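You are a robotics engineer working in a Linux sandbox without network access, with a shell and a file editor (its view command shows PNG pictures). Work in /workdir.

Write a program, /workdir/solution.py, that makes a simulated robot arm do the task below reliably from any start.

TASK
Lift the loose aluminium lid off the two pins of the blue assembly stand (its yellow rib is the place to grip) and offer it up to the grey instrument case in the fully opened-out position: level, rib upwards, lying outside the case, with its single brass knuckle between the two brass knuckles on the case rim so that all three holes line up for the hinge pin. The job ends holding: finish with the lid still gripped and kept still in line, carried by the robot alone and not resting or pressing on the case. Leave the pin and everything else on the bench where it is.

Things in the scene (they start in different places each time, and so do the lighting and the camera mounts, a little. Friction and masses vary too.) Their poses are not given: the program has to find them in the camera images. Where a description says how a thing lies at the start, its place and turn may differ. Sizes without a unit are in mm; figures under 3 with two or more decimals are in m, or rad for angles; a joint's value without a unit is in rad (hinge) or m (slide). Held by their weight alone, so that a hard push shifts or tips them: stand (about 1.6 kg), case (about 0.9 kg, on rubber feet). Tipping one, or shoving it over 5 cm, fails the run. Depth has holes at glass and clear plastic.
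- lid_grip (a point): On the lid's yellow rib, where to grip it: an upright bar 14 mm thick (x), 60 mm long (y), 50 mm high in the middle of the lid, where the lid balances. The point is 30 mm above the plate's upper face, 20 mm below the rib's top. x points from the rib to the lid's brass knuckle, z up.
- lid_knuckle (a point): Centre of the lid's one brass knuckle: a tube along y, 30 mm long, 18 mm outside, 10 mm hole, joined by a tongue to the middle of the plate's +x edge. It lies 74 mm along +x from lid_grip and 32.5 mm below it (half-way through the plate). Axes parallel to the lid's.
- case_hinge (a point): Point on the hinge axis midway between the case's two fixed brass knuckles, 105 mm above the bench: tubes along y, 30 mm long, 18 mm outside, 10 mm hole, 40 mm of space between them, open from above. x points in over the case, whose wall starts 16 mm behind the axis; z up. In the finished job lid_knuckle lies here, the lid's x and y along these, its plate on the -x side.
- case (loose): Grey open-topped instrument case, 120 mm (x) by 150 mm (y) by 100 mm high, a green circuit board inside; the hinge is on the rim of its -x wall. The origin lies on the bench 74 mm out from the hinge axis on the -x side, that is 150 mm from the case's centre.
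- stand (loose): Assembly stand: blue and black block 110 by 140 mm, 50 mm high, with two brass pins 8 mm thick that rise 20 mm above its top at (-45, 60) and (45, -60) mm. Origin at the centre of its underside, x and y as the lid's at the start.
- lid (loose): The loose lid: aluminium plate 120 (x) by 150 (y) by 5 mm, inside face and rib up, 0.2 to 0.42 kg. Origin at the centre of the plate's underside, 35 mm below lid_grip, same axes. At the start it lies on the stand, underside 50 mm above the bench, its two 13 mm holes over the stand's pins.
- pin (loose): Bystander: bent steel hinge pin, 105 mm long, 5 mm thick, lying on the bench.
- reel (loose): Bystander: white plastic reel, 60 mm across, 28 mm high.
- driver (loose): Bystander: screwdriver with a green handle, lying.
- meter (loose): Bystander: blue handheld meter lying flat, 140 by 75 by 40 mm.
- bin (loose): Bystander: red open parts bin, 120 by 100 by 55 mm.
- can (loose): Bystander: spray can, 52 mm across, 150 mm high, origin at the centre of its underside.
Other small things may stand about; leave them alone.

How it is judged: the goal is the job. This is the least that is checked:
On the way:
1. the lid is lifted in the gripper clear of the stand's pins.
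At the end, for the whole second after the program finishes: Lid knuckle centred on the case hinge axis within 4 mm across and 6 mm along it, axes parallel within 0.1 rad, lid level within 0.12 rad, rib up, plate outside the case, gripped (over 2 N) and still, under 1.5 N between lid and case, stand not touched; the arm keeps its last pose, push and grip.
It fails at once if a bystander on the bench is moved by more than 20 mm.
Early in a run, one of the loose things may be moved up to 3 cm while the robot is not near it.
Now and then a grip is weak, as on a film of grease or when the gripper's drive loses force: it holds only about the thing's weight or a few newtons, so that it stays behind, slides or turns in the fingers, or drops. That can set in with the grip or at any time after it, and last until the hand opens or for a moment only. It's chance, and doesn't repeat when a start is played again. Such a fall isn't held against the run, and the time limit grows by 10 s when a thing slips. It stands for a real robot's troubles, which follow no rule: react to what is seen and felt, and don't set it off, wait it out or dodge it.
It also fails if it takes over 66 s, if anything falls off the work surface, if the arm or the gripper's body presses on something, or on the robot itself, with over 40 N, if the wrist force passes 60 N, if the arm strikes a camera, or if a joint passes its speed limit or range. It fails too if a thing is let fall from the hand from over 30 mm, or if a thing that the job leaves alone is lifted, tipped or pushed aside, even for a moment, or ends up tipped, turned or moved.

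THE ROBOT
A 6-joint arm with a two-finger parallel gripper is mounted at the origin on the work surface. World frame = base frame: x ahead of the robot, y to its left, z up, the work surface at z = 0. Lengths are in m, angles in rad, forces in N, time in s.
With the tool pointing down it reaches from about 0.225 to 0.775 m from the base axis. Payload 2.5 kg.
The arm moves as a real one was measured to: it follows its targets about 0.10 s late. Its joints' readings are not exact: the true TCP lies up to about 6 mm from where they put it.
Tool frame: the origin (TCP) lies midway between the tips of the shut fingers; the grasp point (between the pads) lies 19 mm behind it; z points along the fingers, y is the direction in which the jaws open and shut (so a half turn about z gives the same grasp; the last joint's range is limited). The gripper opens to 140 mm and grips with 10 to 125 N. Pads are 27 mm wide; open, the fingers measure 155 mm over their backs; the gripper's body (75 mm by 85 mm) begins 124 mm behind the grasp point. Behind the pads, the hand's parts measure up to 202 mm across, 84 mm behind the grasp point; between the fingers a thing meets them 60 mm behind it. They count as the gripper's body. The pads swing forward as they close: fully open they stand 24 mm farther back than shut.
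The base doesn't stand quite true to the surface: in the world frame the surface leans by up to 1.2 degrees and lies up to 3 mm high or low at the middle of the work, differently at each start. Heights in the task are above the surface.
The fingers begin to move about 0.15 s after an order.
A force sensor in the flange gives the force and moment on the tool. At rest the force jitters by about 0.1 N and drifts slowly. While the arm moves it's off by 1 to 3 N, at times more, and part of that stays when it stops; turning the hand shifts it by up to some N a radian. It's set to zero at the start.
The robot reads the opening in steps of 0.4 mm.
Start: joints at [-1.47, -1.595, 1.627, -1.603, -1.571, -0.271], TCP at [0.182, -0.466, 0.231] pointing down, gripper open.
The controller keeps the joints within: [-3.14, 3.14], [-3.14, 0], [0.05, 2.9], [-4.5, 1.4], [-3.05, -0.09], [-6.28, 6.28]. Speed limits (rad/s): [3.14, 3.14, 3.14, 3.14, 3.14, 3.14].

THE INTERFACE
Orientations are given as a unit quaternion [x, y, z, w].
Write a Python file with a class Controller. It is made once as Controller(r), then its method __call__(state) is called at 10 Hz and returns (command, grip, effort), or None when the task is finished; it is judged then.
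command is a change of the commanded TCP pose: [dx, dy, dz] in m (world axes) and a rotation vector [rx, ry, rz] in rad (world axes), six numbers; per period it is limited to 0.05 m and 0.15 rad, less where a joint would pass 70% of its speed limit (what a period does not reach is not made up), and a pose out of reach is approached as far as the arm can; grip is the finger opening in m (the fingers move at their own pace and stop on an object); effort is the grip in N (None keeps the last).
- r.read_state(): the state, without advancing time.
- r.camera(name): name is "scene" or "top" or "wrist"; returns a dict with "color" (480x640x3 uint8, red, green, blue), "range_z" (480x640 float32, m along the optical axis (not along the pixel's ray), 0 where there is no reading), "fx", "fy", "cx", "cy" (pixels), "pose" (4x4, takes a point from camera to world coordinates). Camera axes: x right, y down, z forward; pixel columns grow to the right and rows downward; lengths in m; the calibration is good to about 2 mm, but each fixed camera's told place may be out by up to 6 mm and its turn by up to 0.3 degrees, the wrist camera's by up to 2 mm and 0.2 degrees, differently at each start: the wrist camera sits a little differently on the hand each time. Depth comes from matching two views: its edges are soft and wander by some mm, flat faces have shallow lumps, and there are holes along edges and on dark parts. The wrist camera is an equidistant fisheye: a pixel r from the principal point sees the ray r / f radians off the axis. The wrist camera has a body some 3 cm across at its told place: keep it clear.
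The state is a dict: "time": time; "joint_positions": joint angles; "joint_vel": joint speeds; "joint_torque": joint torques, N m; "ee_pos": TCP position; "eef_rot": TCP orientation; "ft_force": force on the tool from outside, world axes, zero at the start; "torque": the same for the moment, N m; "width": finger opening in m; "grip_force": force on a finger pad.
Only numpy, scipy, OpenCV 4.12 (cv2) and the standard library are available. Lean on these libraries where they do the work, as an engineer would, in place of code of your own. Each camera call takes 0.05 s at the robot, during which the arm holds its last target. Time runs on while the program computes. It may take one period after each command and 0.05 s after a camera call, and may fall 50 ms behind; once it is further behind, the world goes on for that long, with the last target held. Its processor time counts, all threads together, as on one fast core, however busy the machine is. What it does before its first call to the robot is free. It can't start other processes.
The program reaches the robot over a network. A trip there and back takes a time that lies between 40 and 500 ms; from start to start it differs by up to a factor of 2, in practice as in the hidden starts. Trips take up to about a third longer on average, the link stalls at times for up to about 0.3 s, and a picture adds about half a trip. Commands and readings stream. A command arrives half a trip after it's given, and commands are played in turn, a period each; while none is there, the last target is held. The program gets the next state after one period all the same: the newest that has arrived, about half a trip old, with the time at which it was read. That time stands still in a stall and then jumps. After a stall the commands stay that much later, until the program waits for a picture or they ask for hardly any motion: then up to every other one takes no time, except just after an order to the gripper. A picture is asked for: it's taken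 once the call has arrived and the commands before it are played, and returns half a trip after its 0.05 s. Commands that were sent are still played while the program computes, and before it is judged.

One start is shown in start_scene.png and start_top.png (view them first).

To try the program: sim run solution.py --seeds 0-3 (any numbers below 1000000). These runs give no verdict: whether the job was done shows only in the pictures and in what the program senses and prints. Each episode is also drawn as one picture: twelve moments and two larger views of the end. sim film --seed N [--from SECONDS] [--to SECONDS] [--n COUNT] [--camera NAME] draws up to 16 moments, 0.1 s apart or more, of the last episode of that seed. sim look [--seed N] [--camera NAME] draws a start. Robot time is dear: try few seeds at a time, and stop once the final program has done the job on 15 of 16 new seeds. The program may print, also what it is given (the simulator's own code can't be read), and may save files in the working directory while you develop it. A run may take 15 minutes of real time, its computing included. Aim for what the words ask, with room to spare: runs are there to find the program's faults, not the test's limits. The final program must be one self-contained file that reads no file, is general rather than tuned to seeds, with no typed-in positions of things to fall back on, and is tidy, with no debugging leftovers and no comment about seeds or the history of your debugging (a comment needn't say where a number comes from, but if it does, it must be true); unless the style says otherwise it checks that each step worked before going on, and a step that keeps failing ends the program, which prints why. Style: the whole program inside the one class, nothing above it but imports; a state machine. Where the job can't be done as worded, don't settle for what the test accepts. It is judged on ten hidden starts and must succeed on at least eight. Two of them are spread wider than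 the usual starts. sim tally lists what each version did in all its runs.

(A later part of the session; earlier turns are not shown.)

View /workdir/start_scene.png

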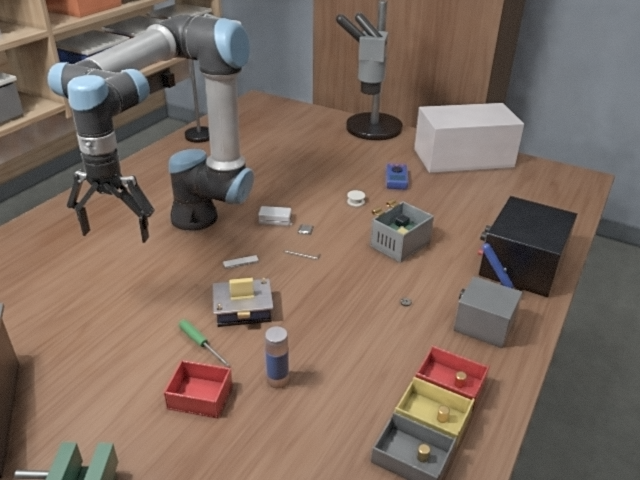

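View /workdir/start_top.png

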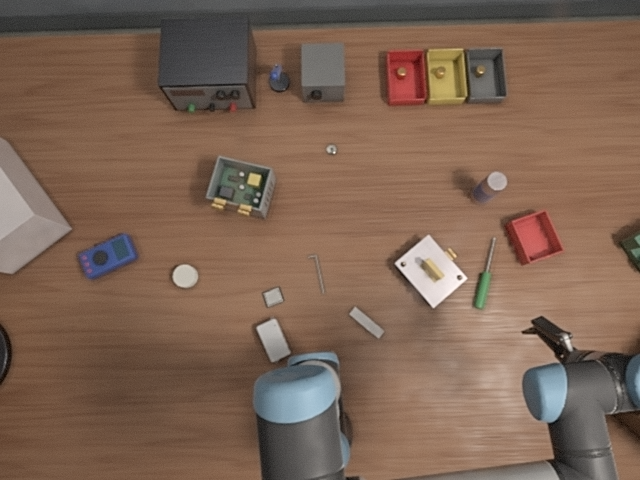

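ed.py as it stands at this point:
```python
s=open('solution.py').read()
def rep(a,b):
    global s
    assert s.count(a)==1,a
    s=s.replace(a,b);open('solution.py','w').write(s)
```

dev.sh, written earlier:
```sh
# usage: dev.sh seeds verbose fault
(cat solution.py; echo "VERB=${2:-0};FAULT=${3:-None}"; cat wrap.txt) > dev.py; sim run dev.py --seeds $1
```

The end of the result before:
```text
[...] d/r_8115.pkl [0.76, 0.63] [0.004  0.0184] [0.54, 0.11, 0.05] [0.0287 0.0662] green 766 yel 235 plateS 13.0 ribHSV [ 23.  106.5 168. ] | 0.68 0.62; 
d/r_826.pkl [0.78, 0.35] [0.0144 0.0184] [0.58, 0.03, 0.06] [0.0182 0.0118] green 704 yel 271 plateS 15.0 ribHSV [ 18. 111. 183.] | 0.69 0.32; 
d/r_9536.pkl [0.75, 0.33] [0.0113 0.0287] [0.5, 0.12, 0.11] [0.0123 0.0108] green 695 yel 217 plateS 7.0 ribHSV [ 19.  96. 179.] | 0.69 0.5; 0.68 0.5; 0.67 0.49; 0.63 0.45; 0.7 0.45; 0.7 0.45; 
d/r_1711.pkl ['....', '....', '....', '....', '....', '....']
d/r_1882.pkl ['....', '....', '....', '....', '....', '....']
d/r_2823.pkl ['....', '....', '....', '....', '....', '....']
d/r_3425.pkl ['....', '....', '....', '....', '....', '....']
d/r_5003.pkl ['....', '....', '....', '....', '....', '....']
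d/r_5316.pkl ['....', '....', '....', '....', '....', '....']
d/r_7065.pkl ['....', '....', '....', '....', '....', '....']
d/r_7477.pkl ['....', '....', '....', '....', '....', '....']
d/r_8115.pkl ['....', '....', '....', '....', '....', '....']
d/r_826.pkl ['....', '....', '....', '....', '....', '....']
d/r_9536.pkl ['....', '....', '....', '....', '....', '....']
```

```bash
cd /workdir; bash dev.sh 11 1 "('carry',3,3,0.02)"; bash dev.sh 12 0 "('insert',9,2,0)"; sed -n 1,345p solution.py; awk 'length>100' solution.py
```

```text
seed 11: ran (32.14 s, 1.76 s of it while the program computed)
  peaks (forces smoothed over 0.04 s; joint_speed as a share of its limit): {'wrist_N': 3.84, 'joint_speed': 0.5}
  printed:
       4.7 find_lid lid in hand [   0.1   -1.1 -138.    -1.5    9.7   -6. ] F0
       6.4 reach lid in hand [  0.4  -0.1 -59.9   1.4   1.9   2. ] F0
       8.9 grip lid in hand [ 0.5 -0.  -0.2 -0.  -0.2 -2.7] F71
       11.2 lift lid in hand [ 0.6 -0.1 -0.2  0.6  1.1 -6. ] F70
    12.2 s, carry: the lid has left the fingers; next: let_go
       14.7 find_lid lid in hand [ -25.    15.5 -136.    -2.4  -47.5   42.3] F0
       16.5 reach lid in hand [  0.4   0.3 -60.4  -1.4  -1.8   1. ] F0
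       19.1 grip lid in hand [ 0.6 -0.2 -0.1  0.8  0.6 -3.1] F70
       21.2 lift lid in hand [ 0.4 -1.  -0.2 -0.   2.8 -3.9] F69
       25.5 line_up lid in hand [ 0.3 -0.8 -0.1  1.2  2.7 -1.8] F69
       25.5 line_up knuckle in hinge [-16.3 -36.1  43.2  -8.4  -5.1  31.6]
       28.3 line_up lid in hand [ 0.1 -0.8 -0.1  0.9  3.  -0.3] F69
       28.3 line_up knuckle in hinge [-28.3   0.7   0.9  -0.   -0.    3.2]
       30.7 verify lid in hand [ 0.2 -0.7 -0.1  0.4  2.2 -2.3] F69
       30.7 verify knuckle in hinge [-0.3  0.6 -0.3 -0.3 -1.1 -3.3]
    Holding the lid in line: seen 0.7 mm and 0.003 rad off
    find_lid@0.2 reach@4.7 grip@8.0 lift@8.9 carry@11.2 let_go@12.2 find_lid@13.4 reach@14.7 grip@18.1 lift@19.1 carry@21.2 line_up@25.1 insert@28.3 verify@30.1 done@30.7
    load [-0.894  0.192 -0.422  0.004  0.004 -0.018]
    /workdir/d/r_5710.pkl
seed 11 drawn, picture: /workdir/pics/film_16_11.png
1 run
seed 12: ran (42.23 s, 3.14 s of it while the program computed)
  peaks (forces smoothed over 0.04 s; joint_speed as a share of its limit): {'wrist_N': 5.12, 'joint_speed': 0.33}
  printed:
    19.9 s, verify: the lid slid 17 mm, 0.00 rad; next: set_down
       40.7 verify knuckle in hinge [-0.6 -0.  -0.3  0.6  0.4  5.7]
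    Holding the lid in line: seen 0.7 mm and 0.006 rad off
    find_lid@0.2 reach@4.2 grip@7.5 lift@8.6 carry@10.6 line_up@14.3 insert@17.3 verify@19.3 set_down@19.9 let_go@24.4 find_lid@25.5 reach@27.1 grip@30.7 lift@31.7 carry@34.9 line_up@35.9 insert@38.1 verify@40.1 done@40.7
    load [-0.736  0.338 -0.485  0.008 -0.012 -0.012]
    /workdir/d/r_5794.pkl
seed 12 drawn, picture: /workdir/pics/film_17_12.png
1 run
from collections import Counter

import cv2
import numpy as np
from scipy.optimize import least_squares
from scipy.spatial.transform import Rotation


class Controller:
    """Lifts the lid off its stand and holds it in line with the hinge of the case.

    A state machine: every state is a generator method that yields one arm command per
    period and returns the name of the next state.

        survey > find_lid > reach > grip > lift > carry > line_up > insert > verify > done
        lid lost:     let_go > find_lid
        lid slipping: set_down > let_go > find_lid

    The top camera gives rough poses. The wrist camera then sees the held lid and the case
    in one picture, so errors of the arm and of the camera mount cancel in the alignment.

    Poses are 4x4 matrices, lengths are in m. The lid's frame is at the centre of the
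    plate's upper face, the case's frame is the point case_hinge.
    """

    # Parts
    PLATE_HALF = np.array([0.060, 0.075])
    RIB_HALF = np.array([0.007, 0.030])
    KNUCKLE = np.array([0.074, 0.0, -0.0025])
    KNUCKLE_RADIUS = 0.009
    KNUCKLE_HALF_LENGTH = 0.015
    CASE_KNUCKLE_Y = 0.035
    CASE_CENTRE = np.array([0.076, 0.0])
    CASE_HALF = np.array([0.060, 0.075])
    CASE_HEIGHT = 0.100
    HINGE_HEIGHT = 0.105

    # The TCP in the lid's frame: pads on lid_grip, the wrist camera on the knuckle's side.
    GRASP = np.array([[0, -1, 0, 0], [-1, 0, 0, 0], [0, 0, -1, 0.011], [0, 0, 0, 1.0]])
    OPEN_TO_LOOK = 0.085
    OPEN_TO_GRIP = 0.032
    EFFORT = 70.0
    RIB_WIDTHS = (0.006, 0.020)

    # Motion
    PERIOD = 0.1
    TRAVEL_HEIGHT = 0.20    # of the empty hand's TCP above the bench
    CARRY_HEIGHT = 0.140    # of the lid above the bench
    STAND_OFF = 0.028       # of the lid's knuckle from the hinge axis before it slides in

    # Search
    CELL = 0.004
    WINDOW = 45             # cells from the middle of a search window to its border
    REACH = 1.0             # things farther from the base are ignored

    # How often a state may be entered before the program gives up.
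    MAX_VISITS = dict(survey=4, find_lid=10, reach=6, grip=9, lift=5, carry=5, line_up=8,
                      insert=6, verify=10, withdraw=4, set_down=3, let_go=6)

    def __init__(self, r):
        self.robot = r
        self.rng = np.random.default_rng(0)
        self.rays = {}
        self.lid_templates, self.case_templates = self._make_templates()
        self.now = None             # newest robot state
        self.target = None          # commanded TCP pose
        self.home = None            # a TCP pose that leaves the top camera's view free
        self.bench = None           # frame in the work surface
        self.clutter = None         # x, y and height of points on things on the bench
        self.lid = None
        self.hinge = None
        self.in_hand = None         # the lid in the TCP's frame, as last seen
        self.first_hold = None      # the same just after gripping
        self.free_wrench = None     # force and moment with the lid hanging free
        self.holding = False
        self.opening = self.OPEN_TO_LOOK
        self.visits = Counter()
        self.trouble = ""
        self._enter("survey")

    # ------------------------------------------------------------------ state machine

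    def __call__(self, state):
        self.now = state
        if self.target is None:
            self.target = self.home = self._tcp()
        if self.holding and state["width"] < self.RIB_WIDTHS[0]:
            self._enter(self._retry("let_go", "the lid has left the fingers"))
        while self.state not in ("done", "failed"):
            try:
                return next(self.steps), self.opening, self.EFFORT
            except StopIteration as finished:
                self._enter(finished.value)
        return None

    def _enter(self, state):
        self.state = state
        if state == "done":
            return
        self.visits[state] += 1
        if self.visits[state] > self.MAX_VISITS[state]:
            print(f"Giving up, '{state}' was tried {self.MAX_VISITS[state]} times: {self.trouble}")
            self.state = "failed"
        else:
            self.steps = getattr(self, "_state_" + state)()

    def _retry(self, state, trouble):
        self.trouble = trouble
        print(f"{self.now['time']:.1f} s, {self.state}: {trouble}; next: {state}")
        return state

    def _state_survey(self):
        """Finds the bench, the lid, the case and all obstacles with the top camera."""
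        if self.visits["survey"] > 1:
            yield from self._travel(self.home)
        view = self._look("top")
        self.bench = self._fit_bench(view, np.zeros(3), self.REACH)
        height = self._height(view["points"])
        standing = ((height > 0.015) | view["grey"]) & (height < self.TRAVEL_HEIGHT - 0.02)
        self.clutter = np.c_[view["points"][standing, :2], height[standing]]
        self.lid, self.hinge = self._search_lid(view), self._search_case(view)
        if self.lid is None or self.hinge is None:
            return self._retry("survey", f"no {'lid' if self.lid is None else 'case'} in view")
        return "find_lid"

    def _state_find_lid(self):
        """Measures the lid with the wrist camera from above."""
        over = self._level_pose(self.lid, self.TRAVEL_HEIGHT - self.GRASP[2, 3])
        yield from self._travel(over @ self.GRASP)
        view = self._look("wrist")
        lid = self._fit_lid(view, self._search_lid(view))
        if lid is None:
            return self._retry("survey", "no lid with its rib up below the hand")
        self.lid = lid
        shift, turn = self._gap(over, self._level_pose(lid, self._height(over[:3, 3])))
        if shift > 0.06 or turn > 0.6:
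            return self._retry("find_lid", "the lid is not where it was expected")
        return "reach"

    def _state_reach(self):
        """Checks the lid's pose from just above the rib, then lowers the fingers round it."""
        self.opening = self.OPEN_TO_GRIP
        yield from self._move(self.lid @ self._pose(z=0.060) @ self.GRASP, 0.20)
        lid = self._fit_lid(self._look("wrist"), self.lid)
        if lid is None or self._gap(lid, self.lid)[0] > 0.006:
            return self._retry("find_lid", "the lid has moved")
        self.lid = lid
        if not (yield from self._move(lid @ self.GRASP, 0.06, max_force=10.0)):
            return self._retry("let_go", "the hand met something on its way to the rib")
        return "grip"

    def _state_grip(self):
        """Closes the fingers and checks that they hold the rib firmly."""
        yield from self._open_hand()
        self.opening = 0.0
        yield from self._wait_for(self._grip_is_firm, 1.5)
        yield from self._wait(0.2)
        self.in_hand = np.linalg.inv(self.GRASP)
        if not self._see_held_lid(self._look("wrist")):
            return self._retry("let_go", "the lid is not seen in the fingers")
        if not self._grip_is_firm():
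            return self._retry("grip", "no firm grip on the rib")
        self.first_hold = self.in_hand
        self.holding = True
        return "lift"

    def _state_lift(self):
        """Draws the lid straight off the pins and checks that it came along."""
        rise = max(self.CARRY_HEIGHT - self._height(self.lid[:3, 3]), 0.04)
        goal = self._raised(self.target, rise)
        under_hinge = self._local(self.lid, np.array(
            [(self.hinge @ self._pose(y=y))[:3, 3] for y in np.linspace(-0.05, 0.05, 5)]))
        if self._lid_outline(under_hinge[:, :2]).min() < 0.025:
            # A fallen lid can lie below the case's knuckles, which overhang the wall.
            yield from self._move(self._raised(self.target, 0.03), 0.07, settle=False)
            goal = self._pose(*-0.035 * self.hinge[:3, 0]) @ goal
        yield from self._move(goal, 0.07)
        return self._check_hold(self._look("wrist")) or "carry"

    def _state_carry(self):
        """Takes the lid round the case to the hinge, above all that stands near the way."""
        goal = self._lid_goal(self.STAND_OFF)
        route = [self.lid, goal]
        ahead, aside, _ = self._local(goal, self.lid[:3, 3])
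        if ahead > 0.03:
            route.insert(1, goal @ self._pose(y=np.clip(aside, -0.15, 0.15)))
        tallest = max(map(self._tallest_between, route, route[1:]))
        height = max(self.CARRY_HEIGHT, tallest + 0.03)
        if height < self._height(self.lid[:3, 3]) + 0.015:
            del route[0]
        for place in route:
            yield from self._move_lid(self._level_pose(place, height), 0.18, settle=place is goal)
        return "line_up"

    def _state_line_up(self):
        """Brings the lid level with the hinge, just outside it, until a picture agrees."""
        for _ in range(4):
            view = self._look("wrist")
            remedy = self._check_hold(view)
            if remedy:
                return remedy
            rough = self._search_case(view)
            if rough is not None:
                self.hinge = rough
            hinge = self._fit_case(view, self.hinge)
            if hinge is None:
                return self._retry("withdraw", "the case is not recognised")
            self.hinge = hinge
            goal = self._lid_goal(self.STAND_OFF)
            shift, turn = self._gap(self.lid, goal)
            if shift < 0.002 and turn < 0.02:
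                return "insert"
            above = self._raised(goal, self._local(goal, self.lid[:3, 3])[2])
            shift, turn = self._gap(self.lid, above)
            if shift > 0.012 or turn > 0.15:
                yield from self._move_lid(above, 0.10)
            yield from self._move_lid(goal, 0.06)
        return self._retry("line_up", "the lid does not come to rest in front of the hinge")

    def _state_insert(self):
        """Slides the lid's knuckle level into the gap between the case's knuckles."""
        self.free_wrench = yield from self._mean_wrench()
        if not (yield from self._move_lid(self._lid_goal(0.0), 0.03, max_force=4.0)):
            return self._retry("withdraw", "the lid met the case")
        return "verify"

    def _state_verify(self):
        """Checks by sight and by feel that the lid hangs free with the holes in line."""
        load = (yield from self._mean_wrench()) - self.free_wrench
        view = self._look("wrist")
        remedy = self._check_hold(view)
        if remedy:
            return remedy
        hinge = self._fit_case(view, self.hinge)
        if hinge is None:
            return self._retry("withdraw", "the case is not recognised")
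        self.hinge = hinge
        shift, turn = self._gap(self.lid @ self._pose(*self.KNUCKLE), hinge)
        if shift > 0.005:
            return self._retry("withdraw", "the knuckle is far from the hinge axis")
        if shift > 0.0012 or turn > 0.02:
            yield from self._move_lid(self._lid_goal(0.0), 0.02)
            return self._retry("verify", f"the knuckle was {shift * 1e3:.1f} mm off")
        if np.linalg.norm(load[:3]) > 3.0 or np.linalg.norm(load[3:]) > 0.25:
            return self._retry("withdraw", "the lid presses on something")
        print(f"Holding the lid in line: seen {shift * 1e3:.1f} mm and {turn:.3f} rad off")
        return "done"

    def _state_withdraw(self):
        """Backs away from the hinge for another try."""
        yield from self._back_off()
        return "line_up"

    def _state_set_down(self):
        """Lays a slipping lid on a free part of the bench so that it can be gripped anew."""
        if self._gap(self.lid, self._lid_goal(0.0))[0] < 0.02:
            yield from self._back_off()
        place = self._free_place()
        height = max(self._height(self.lid[:3, 3]), self.HINGE_HEIGHT)
        yield from self._move_lid(self._level_pose(place, height), 0.15, settle=False)
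        yield from self._move_lid(self._level_pose(place, 0.05), 0.12)
        view = self._look("wrist")
        self.bench = self._fit_bench(view, place[:3, 3], 0.25)
        self._see_held_lid(view)
        yield from self._move_lid(self._level_pose(place, 0.016), 0.04, max_force=8.0)
        return "let_go"

    def _state_let_go(self):
        """Opens the hand and draws it back from the rib."""
        self.holding = False
        yield from self._open_hand()
        yield from self._move(self.target @ self._pose(z=-0.05), 0.12, settle=False)
        return "find_lid"

    # ------------------------------------------------------------------ grip and force

    def _open_hand(self):
        self.opening = self.OPEN_TO_GRIP
        yield from self._wait_for(lambda: self.now["width"] > self.OPEN_TO_GRIP - 0.004, 1.5)

    def _grip_is_firm(self):
        return (self.RIB_WIDTHS[0] < self.now["width"] < self.RIB_WIDTHS[1]
                and self.now["grip_force"] > 0.7 * self.EFFORT)

    def _see_held_lid(self, view):
        """Updates the lid's pose in the world and in the hand; False if it is not there."""
        lid = self._fit_lid(view, self.target @ self.in_hand)
        if lid is None:
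            lid = self._fit_lid(view, self._search_lid(view))
        if lid is None or self._gap(lid, self.target)[0] > 0.06:
            return False
        self.lid, self.in_hand = lid, np.linalg.inv(self.target) @ lid
        return True

    def _check_hold(self, view):
        """None if the lid sits in the hand as it was gripped, else the state that mends it."""
        if not self._see_held_lid(view):
            return self._retry("set_down", "the lid is not seen in the fingers")
        shift, turn = self._gap(self.in_hand, self.first_hold)
        if shift > 0.008 or turn > 0.1:
            return self._retry("set_down", f"the lid slid {shift * 1e3:.0f} mm, {turn:.2f} rad")
        if not self._grip_is_firm():
            return self._retry("set_down", "the grip has lost its force")
        return None

    def _mean_wrench(self):
        samples = []
        for _ in range(3):
            yield np.zeros(6)
            samples.append(np.r_[self.now["ft_force"], self.now["torque"]])
        return np.mean(samples, axis=0)

    # ------------------------------------------------------------------ motion

    def _wait(self, seconds):
        yield from self._wait_for(lambda: False, seconds)

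    def _wait_for(self, condition, seconds):
        for _ in range(round(seconds / self.PERIOD)):
            if condition():
                return True
            yield np.zeros(6)
        return condition()

    def _arrived(self):
        shift, turn = self._gap(self._tcp(), self.target)
        return shift < 0.001 and turn < 0.004 and np.abs(self.now["joint_vel"]).max() < 0.02

    def _move(self, goal, speed, max_force=np.inf, settle=True):
        """Smooth straight move at a mean speed; False if the force changed by max_force."""
        start, force = self.target, self.now["ft_force"]
        shift, turn = np.split(self._delta(start, goal), 2)
        if abs(turn[2]) > 2.0 and abs(self.now["joint_positions"][5] - turn[2]) > np.pi:
            turn *= 1 - 2 * np.pi / np.linalg.norm(turn)    # keeps the last joint in range
        seconds = max(np.linalg.norm(shift) / speed, np.linalg.norm(turn) / 0.8) + 0.3
        phases = np.linspace(0, np.pi, round(seconds / self.PERIOD) + 1)

        def pressed():
            return np.linalg.norm(self.now["ft_force"] - force) > max_force

        for share in (1 - np.cos(phases[1:])) / 2:
            if pressed():
                break
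            rotation = Rotation.from_rotvec(share * turn).as_matrix() @ start[:3, :3]
            yield self._command(self._matrix(rotation, start[:3, 3] + share * shift))
        normals *= np.sign(normals[:, 2:]) / (np.linalg.norm(normals, axis=1, keepdims=True) + 1e-12)
```

```bash
cd /workdir; python3 - <<'E'
from ed import rep
rep('''        normals *= np.sign(normals[:, 2:]) / (np.linalg.norm(normals, axis=1, keepdims=True) + 1e-12)
''','''        normals /= np.linalg.norm(normals, axis=1, keepdims=True) + 1e-12
        normals *= np.sign(normals[:, 2:])
''')
E
sim run solution.py --seeds 100-107
```

```text
seed 100: ran (21.87 s, 1.56 s of it while the program computed)
  peaks (forces smoothed over 0.04 s; joint_speed as a share of its limit): {'wrist_N': 4.1, 'joint_speed': 0.46}
  printed:
    Holding the lid in line: seen 0.4 mm and 0.001 rad off
seed 101: ran (20.82 s, 1.83 s of it while the program computed)
  peaks (forces smoothed over 0.04 s; joint_speed as a share of its limit): {'wrist_N': 5.06, 'joint_speed': 0.46}
  printed:
    Holding the lid in line: seen 0.2 mm and 0.007 rad off
seed 102: ran (22.41 s, 1.92 s of it while the program computed)
  peaks (forces smoothed over 0.04 s; joint_speed as a share of its limit): {'wrist_N': 3.38, 'joint_speed': 0.43}
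  printed:
    Holding the lid in line: seen 0.3 mm and 0.001 rad off
seed 103: ran (20.44 s, 1.79 s of it while the program computed)
  peaks (forces smoothed over 0.04 s; joint_speed as a share of its limit): {'wrist_N': 4.13, 'joint_speed': 0.23}
  printed:
    Holding the lid in line: seen 0.7 mm and 0.004 rad off
seed 104: ran (22.18 s, 1.76 s of it while the program computed)
  peaks (forces smoothed over 0.04 s; joint_speed as a share of its limit): {'wrist_N': 4.59, 'joint_speed': 0.48}
  printed:
    Holding the lid in line: seen 0.9 mm and 0.004 rad off
seed 105: ran (21.34 s, 1.82 s of it while the program computed)
  peaks (forces smoothed over 0.04 s; joint_speed as a share of its limit): {'wrist_N': 6.8, 'joint_speed': 0.49}
  printed:
    8.4 s, grip: no firm grip on the rib; next: grip
    Holding the lid in line: seen 0.5 mm and 0.007 rad off
seed 106: ran (19.95 s, 1.39 s of it while the program computed)
  peaks (forces smoothed over 0.04 s; joint_speed as a share of its limit): {'wrist_N': 5.04, 'joint_speed': 0.35}
  printed:
    Holding the lid in line: seen 0.5 mm and 0.002 rad off
seed 107: ran (21.57 s, 1.43 s of it while the program computed)
  peaks (forces smoothed over 0.04 s; joint_speed as a share of its limit): {'wrist_N': 3.87, 'joint_speed': 0.42}
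  printed:
    Holding the lid in line: seen 0.8 mm and 0.001 rad off
seed 100 drawn, picture: /workdir/pics/film_25_100.png
seed 101 drawn, picture: /workdir/pics/film_25_101.png
seed 102 drawn, picture: /workdir/pics/film_25_102.png
seed 103 drawn, picture: /workdir/pics/film_25_103.png
seed 104 drawn, picture: /workdir/pics/film_25_104.png
seed 105 drawn, picture: /workdir/pics/film_25_105.png
seed 106 drawn, picture: /workdir/pics/film_25_106.png
seed 107 drawn, picture: /workdir/pics/film_25_107.png
8 run
```

```bash
cd /workdir; sim run solution.py --seeds 108-115
```

```text
seed 108: ran (22.95 s, 2.39 s of it while the program computed)
  peaks (forces smoothed over 0.04 s; joint_speed as a share of its limit): {'wrist_N': 4.62, 'joint_speed': 0.39}
  printed:
    Holding the lid in line: seen 0.3 mm and 0.001 rad off
seed 109: ran (19.74 s, 1.47 s of it while the program computed)
  peaks (forces smoothed over 0.04 s; joint_speed as a share of its limit): {'wrist_N': 6.28, 'joint_speed': 0.41}
  printed:
    Holding the lid in line: seen 0.6 mm and 0.003 rad off
seed 110: ran (19.16 s, 1.48 s of it while the program computed)
  peaks (forces smoothed over 0.04 s; joint_speed as a share of its limit): {'wrist_N': 4.12, 'joint_speed': 0.4}
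  printed:
    Holding the lid in line: seen 0.3 mm and 0.002 rad off
seed 111: ran (25.09 s, 2.11 s of it while the program computed)
  peaks (forces smoothed over 0.04 s; joint_speed as a share of its limit): {'wrist_N': 4.14, 'joint_speed': 0.39}
  printed:
    15.6 s, line_up: the case is not recognised; next: withdraw
    Holding the lid in line: seen 0.8 mm and 0.002 rad off
seed 112: ran (22.01 s, 1.73 s of it while the program computed)
  peaks (forces smoothed over 0.04 s; joint_speed as a share of its limit): {'wrist_N': 4.08, 'joint_speed': 0.5}
  printed:
    Holding the lid in line: seen 0.4 mm and 0.002 rad off
seed 113: ran (20.14 s, 1.47 s of it while the program computed)
  peaks (forces smoothed over 0.04 s; joint_speed as a share of its limit): {'wrist_N': 5.05, 'joint_speed': 0.42}
  printed:
    Holding the lid in line: seen 0.4 mm and 0.002 rad off
seed 114: ran (19.52 s, 1.43 s of it while the program computed)
  peaks (forces smoothed over 0.04 s; joint_speed as a share of its limit): {'wrist_N': 5.43, 'joint_speed': 0.34}
  printed:
    Holding the lid in line: seen 0.5 mm and 0.002 rad off
seed 115: ran (19.93 s, 1.88 s of it while the program computed)
  peaks (forces smoothed over 0.04 s; joint_speed as a share of its limit): {'wrist_N': 6.19, 'joint_speed': 0.26}
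  printed:
    Holding the lid in line: seen 1.0 mm and 0.003 rad off
seed 108 drawn, picture: /workdir/pics/film_33_108.png
seed 109 drawn, picture: /workdir/pics/film_33_109.png
seed 110 drawn, picture: /workdir/pics/film_33_110.png
seed 111 drawn, picture: /workdir/pics/film_33_111.png
seed 112 drawn, picture: /workdir/pics/film_33_112.png
seed 113 drawn, picture: /workdir/pics/film_33_113.png
seed 114 drawn, picture: /workdir/pics/film_33_114.png
seed 115 drawn, picture: /workdir/pics/film_33_115.png
8 run
```

```bash
cd /workdir; python3 -c "
import cv2,numpy as np,glob
F=[cv2.imread(glob.glob(f'pics/film_*_{s}.png')[0]) for s in range(100,116)]
a=[cv2.resize(f[830:980,205:285],None,fx=3,fy=3,interpolation=2) for f in F]
cv2.imwrite('m.png',np.vstack([np.hstack(a[:8]),np.hstack(a[8:])]))
b=[cv2.resize(np.hstack([f[50:210,60:240],f[500:660,960:1140]]),None,fx=1.35,fy=1.35,interpolation=2) for f in F]
cv2.imwrite('m2.png',np.vstack([np.hstack(b[i:i+4]) for i in range(0,16,4)]))"; sim tally
```

View /workdir/m.png

View /workdir/m2.png

```text
versions 1-1: 2 runs
version 2, p1.py: 1 runs, on seeds 0; peak wrist force 14 N, highest fall 0 mm, largest shift of a thing to be left alone 0 mm
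version 3, dev.py: 4 runs, on seeds 0-3; peak wrist force 6 N, highest fall 0 mm, largest shift of a thing to be left alone 0 mm
version 4, dev.py: 1 runs, on seeds 4; peak wrist force 2 N, highest fall 0 mm, largest shift of a thing to be left alone 0 mm
version 5, dev.py: 1 runs, on seeds 5; peak wrist force 5 N, highest fall 106 mm, largest shift of a thing to be left alone 0 mm
version 6, dev.py: 1 runs, on seeds 6; peak wrist force 6 N, highest fall 58 mm, largest shift of a thing to be left alone 0 mm
version 7, dev.py: 1 runs, on seeds 4; peak wrist force 5 N, highest fall 76 mm, largest shift of a thing to be left alone 0 mm
version 8, dev.py: 1 runs, on seeds 7; peak wrist force 4 N, highest fall 2 mm, largest shift of a thing to be left alone 0 mm
version 9, dev.py: 2 runs, on seeds 8-9; peak wrist force 5 N, highest fall 73 mm, largest shift of a thing to be left alone 0 mm
version 10, dev.py: 1 runs, on seeds 10; peak wrist force 5 N, highest fall 78 mm, largest shift of a thing to be left alone 0 mm
version 11, dev.py: 1 runs, on seeds 11; peak wrist force 4 N, highest fall 46 mm, largest shift of a thing to be left alone 0 mm
version 12, dev.py: 1 runs, on seeds 12; peak wrist force 5 N, highest fall 4 mm, largest shift of a thing to be left alone 0 mm
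version 13, solution.py as it stands: 16 runs, on seeds 100-115; peak wrist force 7 N, highest fall 0 mm, largest shift of a thing to be left alone 0 mm
```

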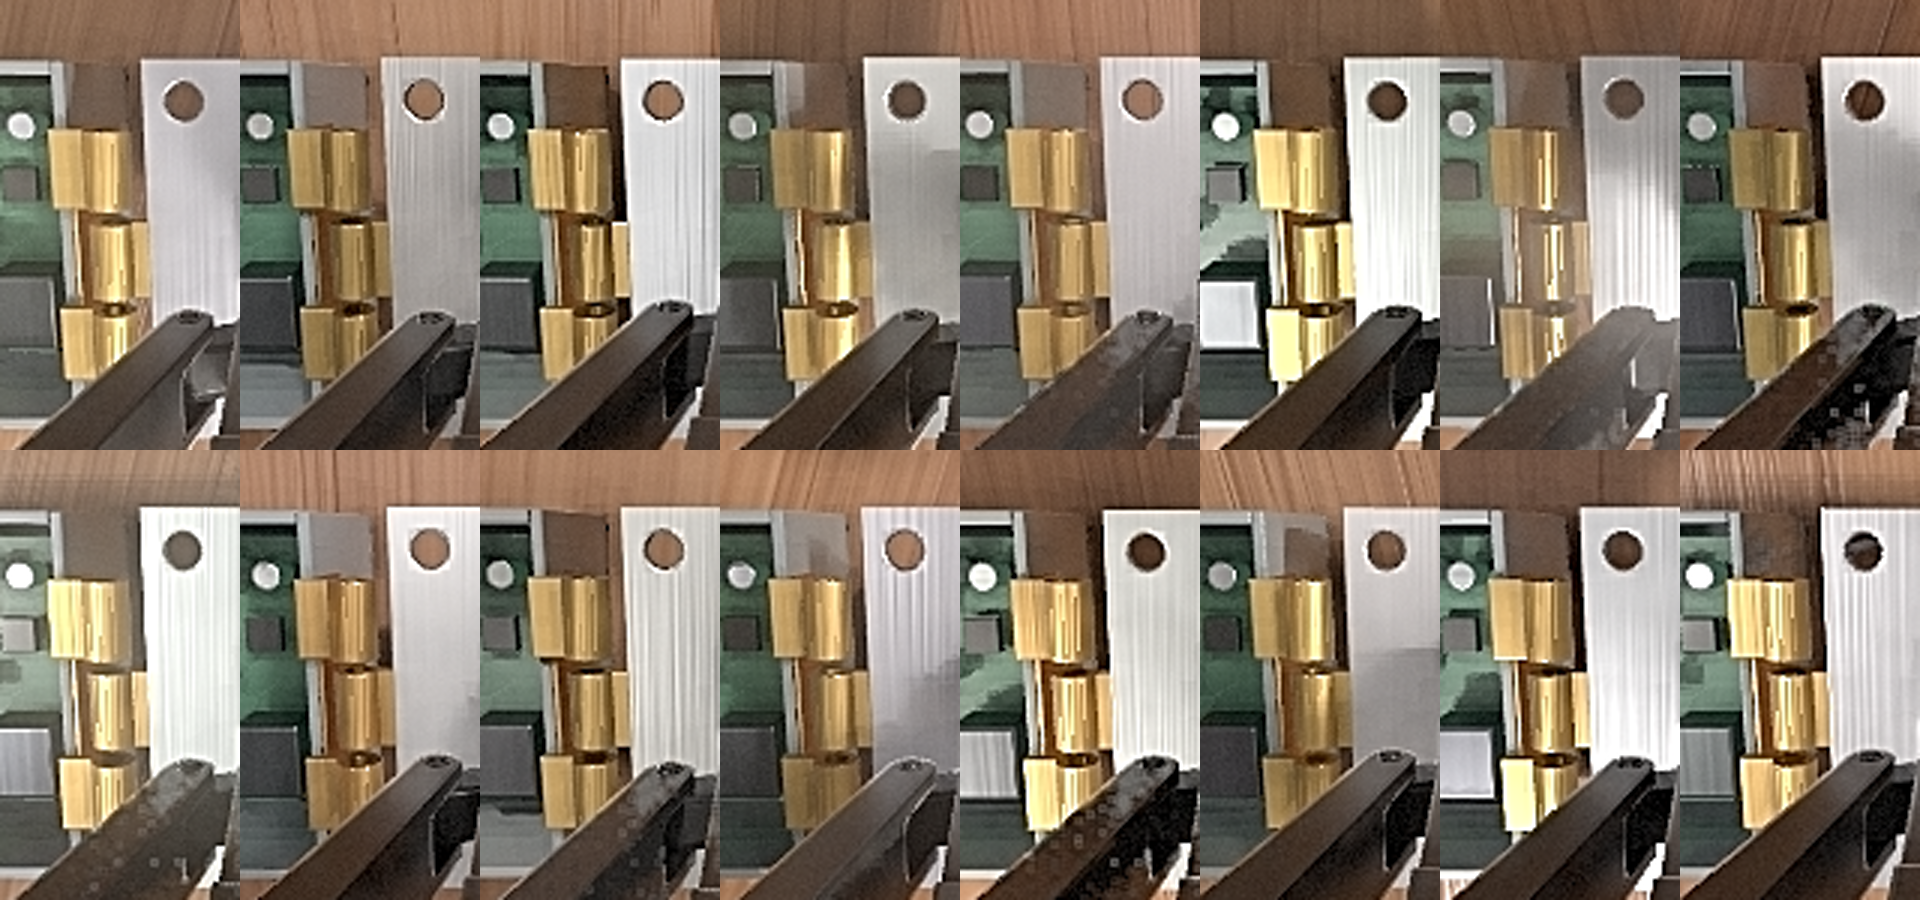

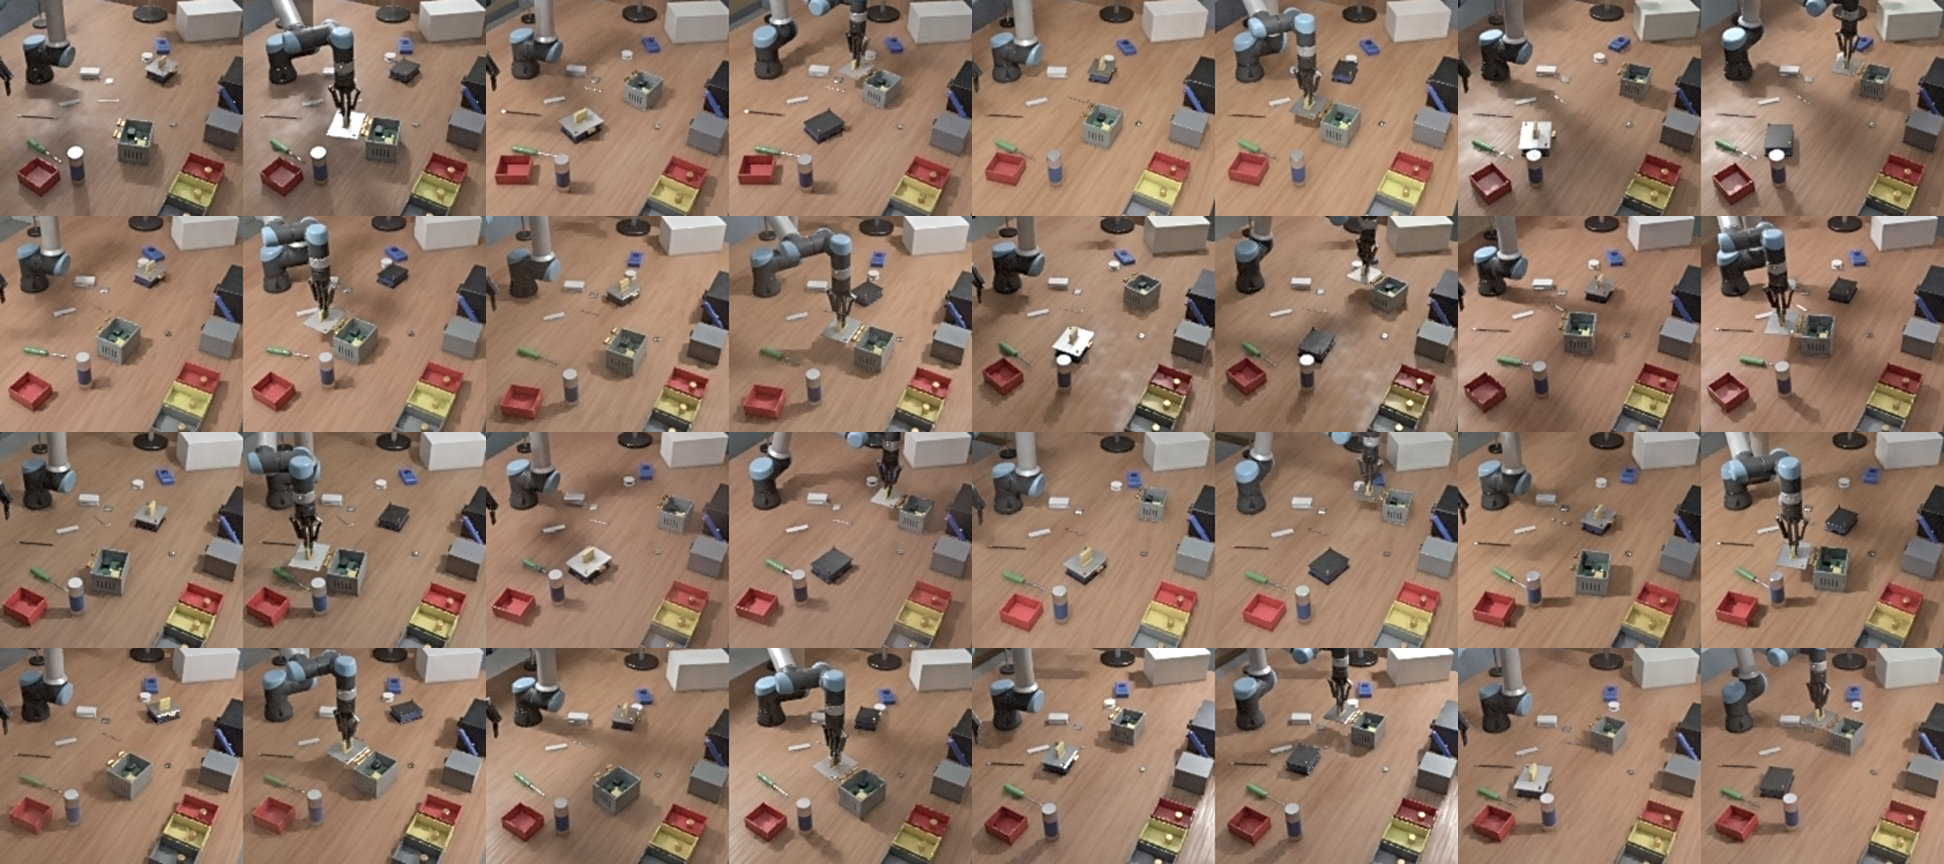

